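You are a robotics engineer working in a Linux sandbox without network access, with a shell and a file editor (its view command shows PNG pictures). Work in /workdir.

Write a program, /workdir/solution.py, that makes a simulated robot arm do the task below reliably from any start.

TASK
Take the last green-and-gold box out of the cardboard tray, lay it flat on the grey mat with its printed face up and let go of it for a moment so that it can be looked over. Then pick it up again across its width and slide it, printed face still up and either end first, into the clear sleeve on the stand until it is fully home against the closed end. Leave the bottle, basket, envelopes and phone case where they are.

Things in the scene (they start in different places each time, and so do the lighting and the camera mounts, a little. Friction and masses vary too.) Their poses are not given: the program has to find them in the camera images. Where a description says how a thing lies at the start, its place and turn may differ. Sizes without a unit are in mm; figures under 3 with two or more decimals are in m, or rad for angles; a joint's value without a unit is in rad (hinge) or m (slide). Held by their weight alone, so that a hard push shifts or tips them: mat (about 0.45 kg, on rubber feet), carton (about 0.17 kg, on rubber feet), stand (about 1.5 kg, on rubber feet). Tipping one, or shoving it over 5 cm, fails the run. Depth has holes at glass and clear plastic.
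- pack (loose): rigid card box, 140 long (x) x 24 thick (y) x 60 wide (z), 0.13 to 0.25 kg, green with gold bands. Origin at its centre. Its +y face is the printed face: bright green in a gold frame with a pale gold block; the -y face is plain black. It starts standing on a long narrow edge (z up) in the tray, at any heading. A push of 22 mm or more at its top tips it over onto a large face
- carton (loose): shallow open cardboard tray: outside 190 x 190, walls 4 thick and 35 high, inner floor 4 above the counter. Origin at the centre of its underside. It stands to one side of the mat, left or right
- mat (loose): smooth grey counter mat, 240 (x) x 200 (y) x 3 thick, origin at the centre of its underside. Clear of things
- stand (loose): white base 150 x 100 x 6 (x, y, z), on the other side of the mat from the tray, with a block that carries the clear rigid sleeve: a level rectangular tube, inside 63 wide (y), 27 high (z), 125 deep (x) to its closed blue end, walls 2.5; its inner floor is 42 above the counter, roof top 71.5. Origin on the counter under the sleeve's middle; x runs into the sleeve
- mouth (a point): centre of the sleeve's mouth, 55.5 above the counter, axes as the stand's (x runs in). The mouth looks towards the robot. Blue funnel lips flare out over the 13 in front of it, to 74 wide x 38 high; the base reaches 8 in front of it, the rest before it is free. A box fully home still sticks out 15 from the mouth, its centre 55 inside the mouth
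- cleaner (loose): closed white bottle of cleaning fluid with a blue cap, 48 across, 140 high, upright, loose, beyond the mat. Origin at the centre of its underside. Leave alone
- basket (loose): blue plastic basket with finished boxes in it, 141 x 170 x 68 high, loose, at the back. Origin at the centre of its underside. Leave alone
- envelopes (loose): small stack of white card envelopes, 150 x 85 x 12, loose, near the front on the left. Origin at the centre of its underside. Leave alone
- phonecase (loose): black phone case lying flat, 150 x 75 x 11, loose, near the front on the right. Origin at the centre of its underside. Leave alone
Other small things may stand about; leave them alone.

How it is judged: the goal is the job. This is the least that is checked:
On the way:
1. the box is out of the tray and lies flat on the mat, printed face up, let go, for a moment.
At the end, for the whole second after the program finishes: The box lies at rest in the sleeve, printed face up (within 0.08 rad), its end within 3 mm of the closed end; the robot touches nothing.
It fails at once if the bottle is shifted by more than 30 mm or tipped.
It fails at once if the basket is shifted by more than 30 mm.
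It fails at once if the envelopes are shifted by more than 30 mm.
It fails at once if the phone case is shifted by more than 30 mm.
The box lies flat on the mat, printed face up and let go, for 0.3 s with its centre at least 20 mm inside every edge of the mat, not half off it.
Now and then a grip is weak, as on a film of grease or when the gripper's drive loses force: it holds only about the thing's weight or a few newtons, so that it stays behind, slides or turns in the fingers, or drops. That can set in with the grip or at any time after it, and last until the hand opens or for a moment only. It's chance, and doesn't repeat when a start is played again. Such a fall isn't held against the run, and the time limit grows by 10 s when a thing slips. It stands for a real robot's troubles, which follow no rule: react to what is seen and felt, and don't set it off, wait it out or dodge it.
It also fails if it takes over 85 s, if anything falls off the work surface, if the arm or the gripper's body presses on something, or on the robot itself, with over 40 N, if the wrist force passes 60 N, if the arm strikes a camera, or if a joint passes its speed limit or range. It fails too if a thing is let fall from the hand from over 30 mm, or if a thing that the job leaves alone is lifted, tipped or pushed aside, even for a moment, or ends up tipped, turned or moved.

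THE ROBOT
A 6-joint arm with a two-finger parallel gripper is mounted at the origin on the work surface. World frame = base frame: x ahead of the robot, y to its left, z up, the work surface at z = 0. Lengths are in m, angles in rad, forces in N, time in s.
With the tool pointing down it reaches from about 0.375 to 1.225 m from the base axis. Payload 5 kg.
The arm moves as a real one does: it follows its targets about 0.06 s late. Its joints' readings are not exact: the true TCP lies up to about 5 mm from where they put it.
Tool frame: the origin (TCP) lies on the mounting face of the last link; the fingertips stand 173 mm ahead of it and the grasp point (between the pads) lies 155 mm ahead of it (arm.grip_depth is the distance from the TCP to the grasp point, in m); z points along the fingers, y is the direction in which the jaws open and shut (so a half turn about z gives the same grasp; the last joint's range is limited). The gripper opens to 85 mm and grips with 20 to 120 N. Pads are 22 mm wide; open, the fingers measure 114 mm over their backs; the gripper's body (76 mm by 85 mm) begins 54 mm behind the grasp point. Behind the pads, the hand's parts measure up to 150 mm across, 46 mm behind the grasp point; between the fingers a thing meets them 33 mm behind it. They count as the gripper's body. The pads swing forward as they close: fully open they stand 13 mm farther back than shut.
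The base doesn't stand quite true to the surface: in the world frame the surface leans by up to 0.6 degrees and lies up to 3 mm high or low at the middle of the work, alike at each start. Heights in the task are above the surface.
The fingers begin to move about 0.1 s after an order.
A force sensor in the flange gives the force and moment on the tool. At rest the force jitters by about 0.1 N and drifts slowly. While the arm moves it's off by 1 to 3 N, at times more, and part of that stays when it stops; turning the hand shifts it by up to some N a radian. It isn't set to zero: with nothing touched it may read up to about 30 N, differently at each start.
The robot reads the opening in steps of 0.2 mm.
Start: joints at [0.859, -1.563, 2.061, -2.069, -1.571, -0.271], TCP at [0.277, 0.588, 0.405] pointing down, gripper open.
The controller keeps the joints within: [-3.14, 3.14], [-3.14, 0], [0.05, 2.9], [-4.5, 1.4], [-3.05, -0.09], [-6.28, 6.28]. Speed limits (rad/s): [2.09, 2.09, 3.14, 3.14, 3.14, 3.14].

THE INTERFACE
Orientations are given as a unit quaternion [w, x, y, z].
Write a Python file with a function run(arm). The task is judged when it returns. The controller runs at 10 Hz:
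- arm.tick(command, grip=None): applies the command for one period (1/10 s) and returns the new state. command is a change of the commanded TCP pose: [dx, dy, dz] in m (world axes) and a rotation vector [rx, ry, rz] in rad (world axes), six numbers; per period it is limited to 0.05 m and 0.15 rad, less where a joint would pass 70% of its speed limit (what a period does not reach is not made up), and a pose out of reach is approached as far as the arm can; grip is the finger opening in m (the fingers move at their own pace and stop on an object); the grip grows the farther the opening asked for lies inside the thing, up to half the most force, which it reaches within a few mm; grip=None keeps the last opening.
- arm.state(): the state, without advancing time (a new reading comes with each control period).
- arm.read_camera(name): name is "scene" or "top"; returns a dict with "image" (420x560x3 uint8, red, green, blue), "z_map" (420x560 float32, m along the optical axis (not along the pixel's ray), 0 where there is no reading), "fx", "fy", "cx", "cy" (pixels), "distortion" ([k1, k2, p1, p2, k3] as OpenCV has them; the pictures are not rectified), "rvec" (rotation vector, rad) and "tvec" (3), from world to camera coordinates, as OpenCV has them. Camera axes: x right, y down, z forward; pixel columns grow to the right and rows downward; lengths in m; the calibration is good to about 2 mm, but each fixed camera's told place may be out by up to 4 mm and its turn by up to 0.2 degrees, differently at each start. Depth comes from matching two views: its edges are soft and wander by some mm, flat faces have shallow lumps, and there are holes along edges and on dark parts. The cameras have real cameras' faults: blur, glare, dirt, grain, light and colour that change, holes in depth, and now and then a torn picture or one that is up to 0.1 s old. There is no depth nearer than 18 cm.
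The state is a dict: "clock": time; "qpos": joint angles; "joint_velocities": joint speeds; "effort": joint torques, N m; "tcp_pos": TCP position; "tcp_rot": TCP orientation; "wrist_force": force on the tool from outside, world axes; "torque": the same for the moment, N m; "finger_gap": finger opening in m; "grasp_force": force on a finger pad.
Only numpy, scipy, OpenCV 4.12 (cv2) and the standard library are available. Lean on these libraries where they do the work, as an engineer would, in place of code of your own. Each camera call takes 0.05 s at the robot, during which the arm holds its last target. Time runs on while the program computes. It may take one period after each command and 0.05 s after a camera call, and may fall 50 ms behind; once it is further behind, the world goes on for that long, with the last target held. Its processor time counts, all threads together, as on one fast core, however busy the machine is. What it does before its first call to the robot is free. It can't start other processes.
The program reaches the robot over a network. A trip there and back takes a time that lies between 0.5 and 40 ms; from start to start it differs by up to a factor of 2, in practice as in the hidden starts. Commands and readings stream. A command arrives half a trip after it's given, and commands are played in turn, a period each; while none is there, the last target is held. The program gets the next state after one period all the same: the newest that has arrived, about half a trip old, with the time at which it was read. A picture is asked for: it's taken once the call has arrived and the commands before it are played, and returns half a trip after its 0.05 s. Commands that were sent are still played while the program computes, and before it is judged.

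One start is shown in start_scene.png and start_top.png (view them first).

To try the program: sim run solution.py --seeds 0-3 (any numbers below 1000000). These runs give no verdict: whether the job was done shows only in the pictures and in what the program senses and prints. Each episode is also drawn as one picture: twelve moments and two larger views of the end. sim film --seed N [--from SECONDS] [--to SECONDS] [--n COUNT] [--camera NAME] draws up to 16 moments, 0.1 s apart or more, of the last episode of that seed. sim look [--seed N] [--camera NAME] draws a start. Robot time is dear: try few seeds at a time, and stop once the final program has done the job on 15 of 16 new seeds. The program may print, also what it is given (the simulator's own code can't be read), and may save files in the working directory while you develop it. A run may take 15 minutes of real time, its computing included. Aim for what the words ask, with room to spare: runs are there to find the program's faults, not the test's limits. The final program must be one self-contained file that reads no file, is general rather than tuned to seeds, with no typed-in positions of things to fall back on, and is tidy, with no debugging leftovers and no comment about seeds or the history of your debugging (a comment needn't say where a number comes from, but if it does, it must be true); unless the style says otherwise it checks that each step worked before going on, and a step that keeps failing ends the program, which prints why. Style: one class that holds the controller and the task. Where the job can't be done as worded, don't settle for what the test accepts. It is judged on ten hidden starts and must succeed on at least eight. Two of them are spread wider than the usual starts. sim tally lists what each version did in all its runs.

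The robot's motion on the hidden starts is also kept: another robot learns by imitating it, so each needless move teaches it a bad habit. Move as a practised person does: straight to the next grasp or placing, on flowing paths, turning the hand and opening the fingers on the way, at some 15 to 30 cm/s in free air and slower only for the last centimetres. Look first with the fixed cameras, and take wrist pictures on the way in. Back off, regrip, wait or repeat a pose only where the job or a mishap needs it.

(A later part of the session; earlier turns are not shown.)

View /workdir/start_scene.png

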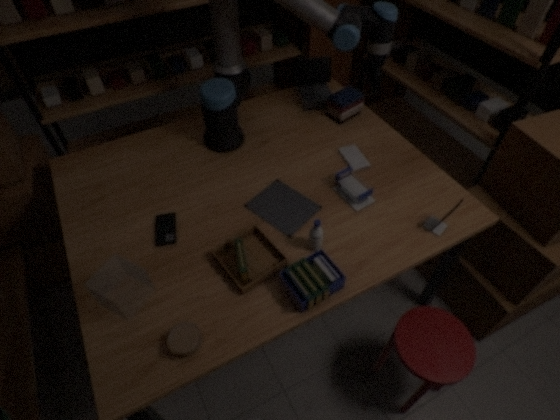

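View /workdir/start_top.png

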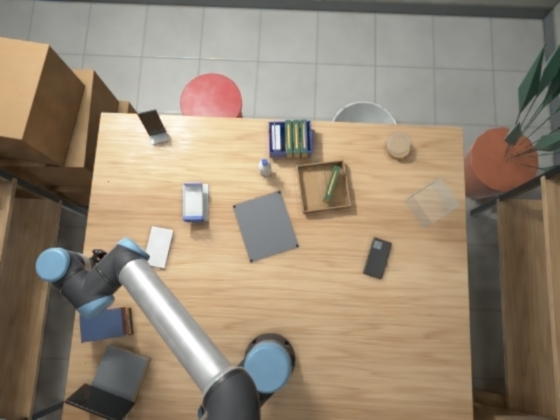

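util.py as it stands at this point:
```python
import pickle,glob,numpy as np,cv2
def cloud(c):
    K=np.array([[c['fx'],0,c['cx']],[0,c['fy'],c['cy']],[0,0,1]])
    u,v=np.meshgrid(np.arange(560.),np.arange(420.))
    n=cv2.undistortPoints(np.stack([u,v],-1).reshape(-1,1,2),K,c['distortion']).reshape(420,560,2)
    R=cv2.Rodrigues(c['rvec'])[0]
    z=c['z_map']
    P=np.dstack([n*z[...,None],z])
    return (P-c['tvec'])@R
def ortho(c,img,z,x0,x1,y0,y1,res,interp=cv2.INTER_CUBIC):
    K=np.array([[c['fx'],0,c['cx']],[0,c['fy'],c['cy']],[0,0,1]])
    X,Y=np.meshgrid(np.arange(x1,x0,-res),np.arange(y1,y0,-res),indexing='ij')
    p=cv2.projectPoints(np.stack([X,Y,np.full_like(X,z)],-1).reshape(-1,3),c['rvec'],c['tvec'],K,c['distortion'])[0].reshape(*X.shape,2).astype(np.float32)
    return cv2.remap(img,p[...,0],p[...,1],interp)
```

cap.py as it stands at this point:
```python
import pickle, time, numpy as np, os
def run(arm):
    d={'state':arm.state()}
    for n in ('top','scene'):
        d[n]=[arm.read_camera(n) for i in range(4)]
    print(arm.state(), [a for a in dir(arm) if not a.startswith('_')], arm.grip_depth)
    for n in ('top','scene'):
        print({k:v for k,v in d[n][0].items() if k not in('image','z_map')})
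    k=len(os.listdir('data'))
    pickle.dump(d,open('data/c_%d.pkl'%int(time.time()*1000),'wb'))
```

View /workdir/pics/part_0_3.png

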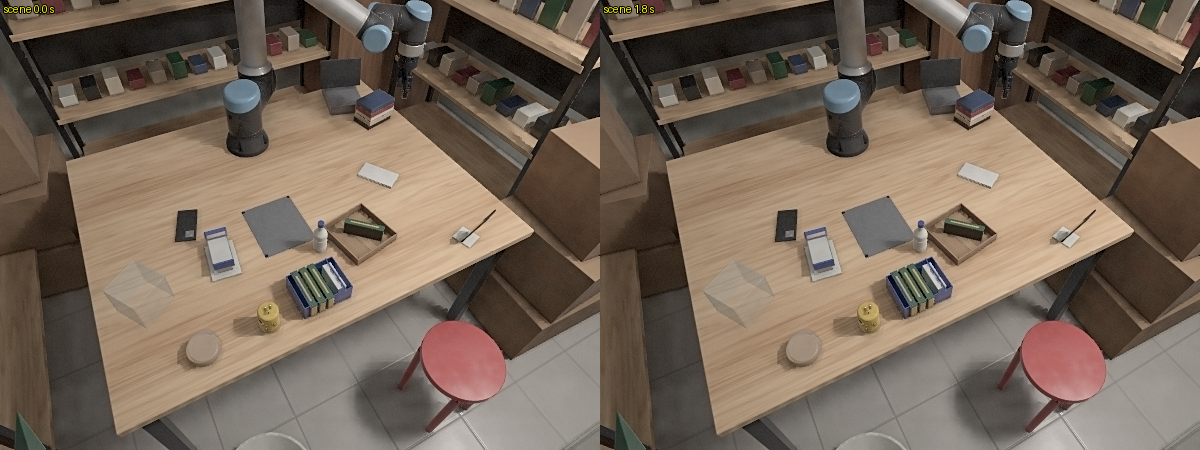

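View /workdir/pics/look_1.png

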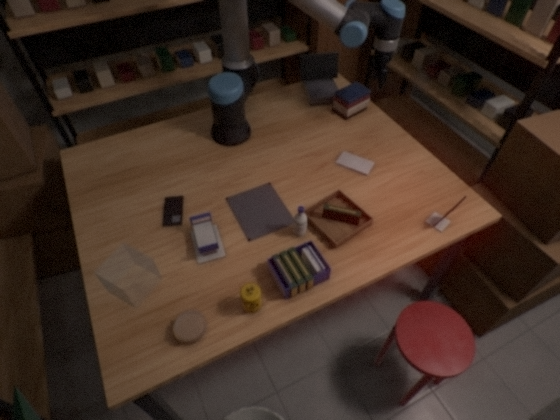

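```bash
cd /workdir; cat > cap.py <<'E'
import pickle, time, numpy as np, os
def run(arm):
    d={'state':arm.state()}
    for n in ('top','scene'):
        d[n]=[arm.read_camera(n) for i in range(4)]
    f='data/c_%d.pkl'%int(time.time()*1000)
    print(f)
    pickle.dump(d,open(f,'wb'))
E
sim run cap.py --seeds 6-23 | grep -E "^seed|data/" | paste - - | awk '{print $2,$NF}' | tr -d : | while read s f; do mv $f data/s_$(printf %03d $s).pkl; done
python3 - <<'E'
import pickle,glob,os
t={-0.01751726:0,0.00382627:1,0.00751119:2,-0.01468511:3,-0.04167463:4,0.0154762:5}
for f in glob.glob('data/c_*'):
    x=pickle.load(open(f,'rb'))['top'][0]['tvec'][0]
    os.rename(f,'data/s_%03d.pkl'%t[min(t,key=lambda k:abs(k-x))])
E
cat > v.py <<'E'
from util import *
fs=sorted(glob.glob('data/s_*.pkl'))
for cam in ('top','scene'):
  ims=[]
  for f in fs:
    d=pickle.load(open(f,'rb'))
    c=d[cam][0]
    im=np.mean([k['image'] for k in d[cam][:1]],0).astype(np.float32)
    o=ortho(c,im,0,0.3,1.0,-0.55,0.55,0.0024)
    o=np.clip(o/np.median(o)*130,0,255).astype(np.uint8)[:,:,::-1].copy()
    cv2.putText(o,f[7:10],(5,280),0,.6,(0,0,0),2)
    ims.append(o)
  cv2.imwrite(f'pics/{cam}a.png',np.vstack([np.hstack(ims[i:i+4]) for i in range(0,24,4)]))
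E
python3 v.py
```

View /workdir/pics/topa.png

View /workdir/pics/scenea.png

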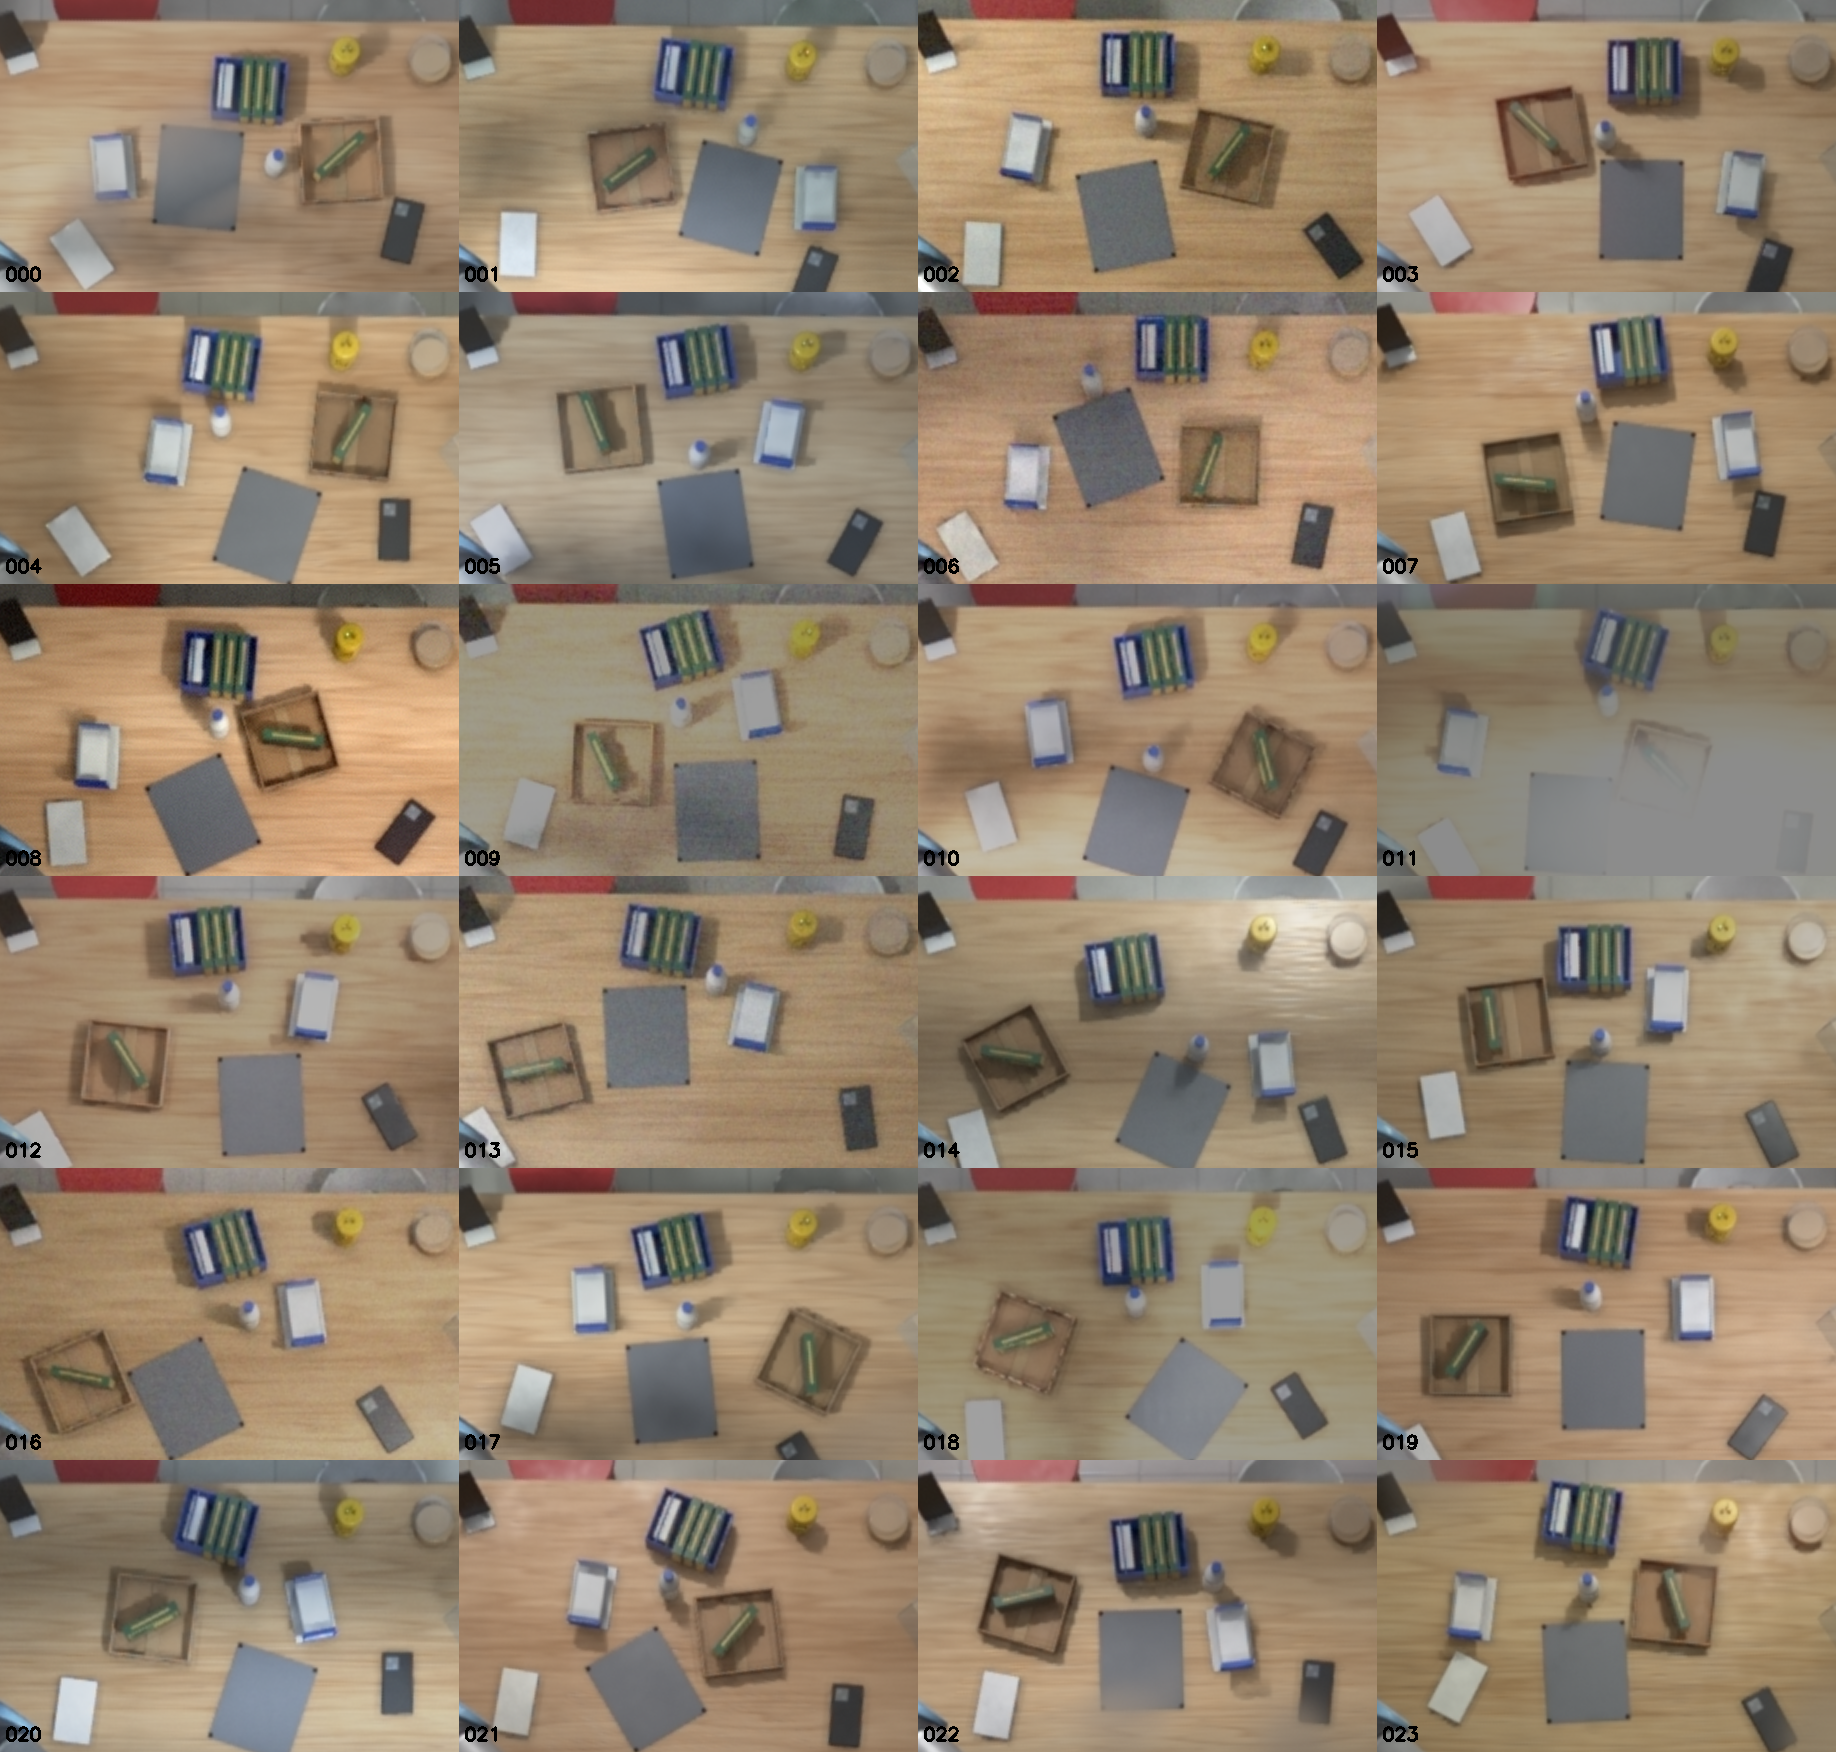

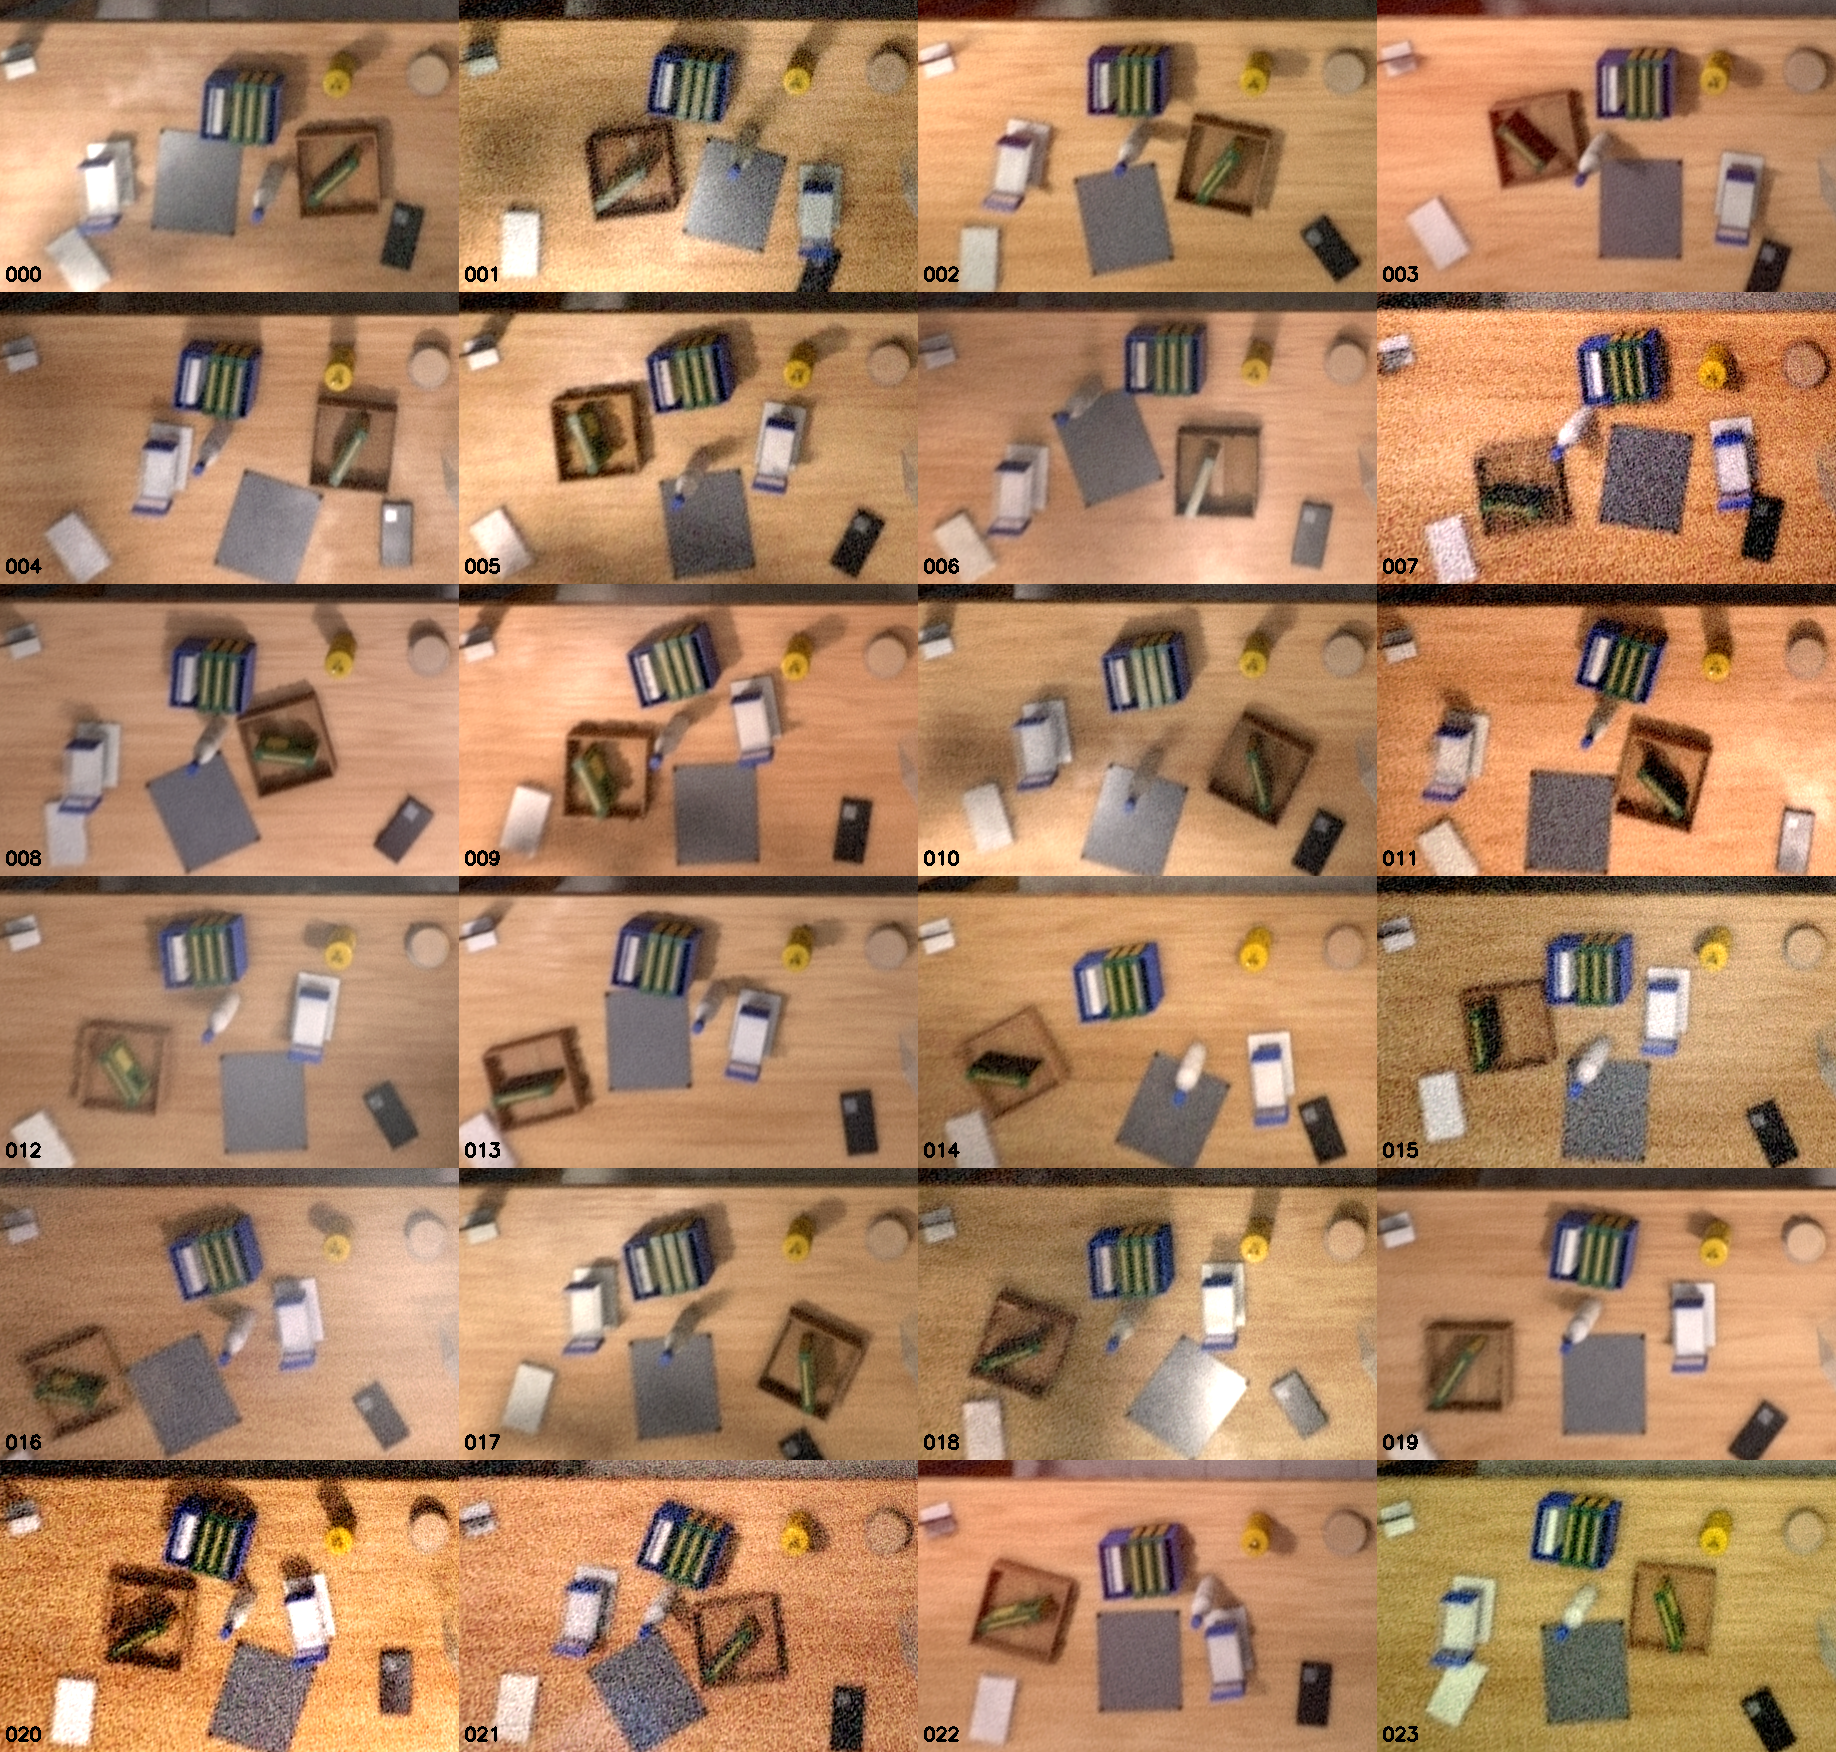

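```bash
cd /workdir; cat > v.py <<'E'
from util import *
fs=sorted(glob.glob('data/s_*.pkl'))
ims=[]
for s in (11,9,18,7,20,21,14,6):
  d=pickle.load(open(fs[s],'rb'));row=[]
  for cam in ('top','scene'):
    c=d[cam][0]
    h=cloud(c)[...,2].astype(np.float32)
    hc=cv2.applyColorMap(np.clip((h+0.02)/0.11*255,0,255).astype(np.uint8),cv2.COLORMAP_TURBO); hc[c['z_map']==0]=0
    row.append(ortho(c,hc,0.04,0.35,0.9,-0.55,0.55,0.0024,cv2.INTER_NEAREST))
    im=np.mean([k['image'] for k in d[cam]],0).astype(np.float32)
    o=ortho(c,im,0.04,0.35,.9,-0.55,0.55,0.0024)
    w=np.median(o.reshape(-1,3),0)
    print(s,cam,w.round(),[round(float(k['image'][150:250,200:350].mean())) for k in d[cam]],[round(float((k['z_map'][150:250,200:350]==0).mean()),2) for k in d[cam]])
    row.append(np.clip(o/w*[170,140,105],0,255).astype(np.uint8)[:,:,::-1])
  ims.append(np.hstack(row))
cv2.imwrite('pics/z.png',np.vstack(ims))
for f in fs:
  d=pickle.load(open(f,'rb'))
  for cam in ('top','scene'):
    A=[cv2.GaussianBlur(k['image'].astype(np.float32).mean(2),(0,0),1.5) for k in d[cam]];A=[a/a.mean() for a in A]
    M=np.median(A,0); print([round(float(np.abs(a-M).mean(1).max()),3) for a in A],end=' ')
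  print()
E
python3 v.py
```

View /workdir/pics/z.png

```text
11 top [248. 237. 214.] [227, 238, 219, 240] [0.09, 0.15, 0.05, 0.09]
11 scene [56. 37. 25.] [38, 40, 33, 40] [0.05, 0.06, 0.06, 0.05]
9 top [247. 225. 184.] [202, 200, 209, 208] [0.09, 0.09, 0.09, 0.08]
9 scene [100.  70.  51.] [67, 64, 61, 67] [0.04, 0.05, 0.05, 0.04]
18 top [236. 218. 179.] [193, 193, 192, 208] [0.07, 0.07, 0.07, 0.07]
18 scene [53. 42. 29.] [44, 40, 45, 48] [0.06, 0.06, 0.05, 0.05]
7 top [196. 164. 128.] [142, 145, 147, 144] [0.03, 0.03, 0.03, 0.03]
7 scene [35. 22. 15.] [22, 21, 18, 25] [0.13, 0.14, 0.18, 0.11]
20 top [165. 149. 127.] [145, 142, 154, 148] [0.07, 0.07, 0.07, 0.07]
20 scene [36. 25. 15.] [23, 29, 24, 24] [0.16, 0.09, 0.13, 0.12]
21 top [173. 142. 116.] [135, 135, 135, 127] [0.08, 0.07, 0.08, 0.07]
21 scene [34. 23. 16.] [22, 22, 22, 24] [0.17, 0.19, 0.17, 0.14]
14 top [149. 132. 108.] [115, 134, 108, 133] [0.05, 0.06, 0.05, 0.05]
14 scene [80. 59. 40.] [58, 50, 61, 49] [0.05, 0.06, 0.05, 0.05]
6 top [138. 113.  91.] [100, 93, 103, 103] [0.05, 0.05, 0.05, 0.05]
6 scene [99. 73. 56.] [78, 78, 78, 69] [0.04, 0.04, 0.04, 0.04]
[0.0, 0.0, 0.006, 0.019] [0.166, 0.127, 0.149, 0.197] 
[0.001, 0.001, 0.001, 0.002] [0.108, 0.041, 0.079, 0.046] 
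[0.05, 0.035, 0.035, 0.044] [0.051, 0.057, 0.057, 0.053] 
[0.006, 0.006, 0.008, 0.007] [0.04, 0.04, 0.037, 0.051] 
[0.052, 0.078, 0.041, 0.046] [0.101, 0.088, 0.093, 0.128] 
[0.0, 0.0, 0.0, 0.0] [0.046, 0.047, 0.054, 0.043] 
[0.053, 0.048, 0.043, 0.066] [0.018, 0.022, 0.017, 0.028] 
[0.007, 0.01, 0.007, 0.007] [0.048, 0.043, 0.062, 0.051] 
[0.127, 0.092, 0.11, 0.13] [0.009, 0.01, 0.019, 0.008] 
[0.024, 0.027, 0.018, 0.02] [0.013, 0.013, 0.022, 0.012] 
[0.004, 0.012, 0.004, 0.005] [0.016, 0.017, 0.023, 0.018] 
[0.165, 0.131, 0.146, 0.182] [0.033, 0.029, 0.059, 0.033] 
[0.006, 0.004, 0.021, 0.005] [0.016, 0.017, 0.023, 0.012] 
[0.016, 0.013, 0.015, 0.012] [0.01, 0.016, 0.025, 0.011] 
[0.165, 0.198, 0.181, 0.165] [0.239, 0.267, 0.275, 0.246] 
[0.004, 0.005, 0.01, 0.005] [0.064, 0.118, 0.058, 0.057] 
[0.015, 0.012, 0.013, 0.016] [0.03, 0.028, 0.035, 0.03] 
[0.045, 0.053, 0.03, 0.039] [0.037, 0.05, 0.035, 0.05] 
[0.003, 0.004, 0.005, 0.036] [0.154, 0.202, 0.106, 0.123] 
[0.004, 0.001, 0.008, 0.001] [0.017, 0.015, 0.016, 0.032] 
[0.227, 0.303, 0.17, 0.243] [0.056, 0.063, 0.047, 0.047] 
[0.013, 0.01, 0.011, 0.013] [0.038, 0.038, 0.038, 0.043] 
[0.168, 0.181, 0.209, 0.175] [0.012, 0.012, 0.012, 0.012] 
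[0.001, 0.003, 0.001, 0.001] [0.033, 0.05, 0.033, 0.071]
```

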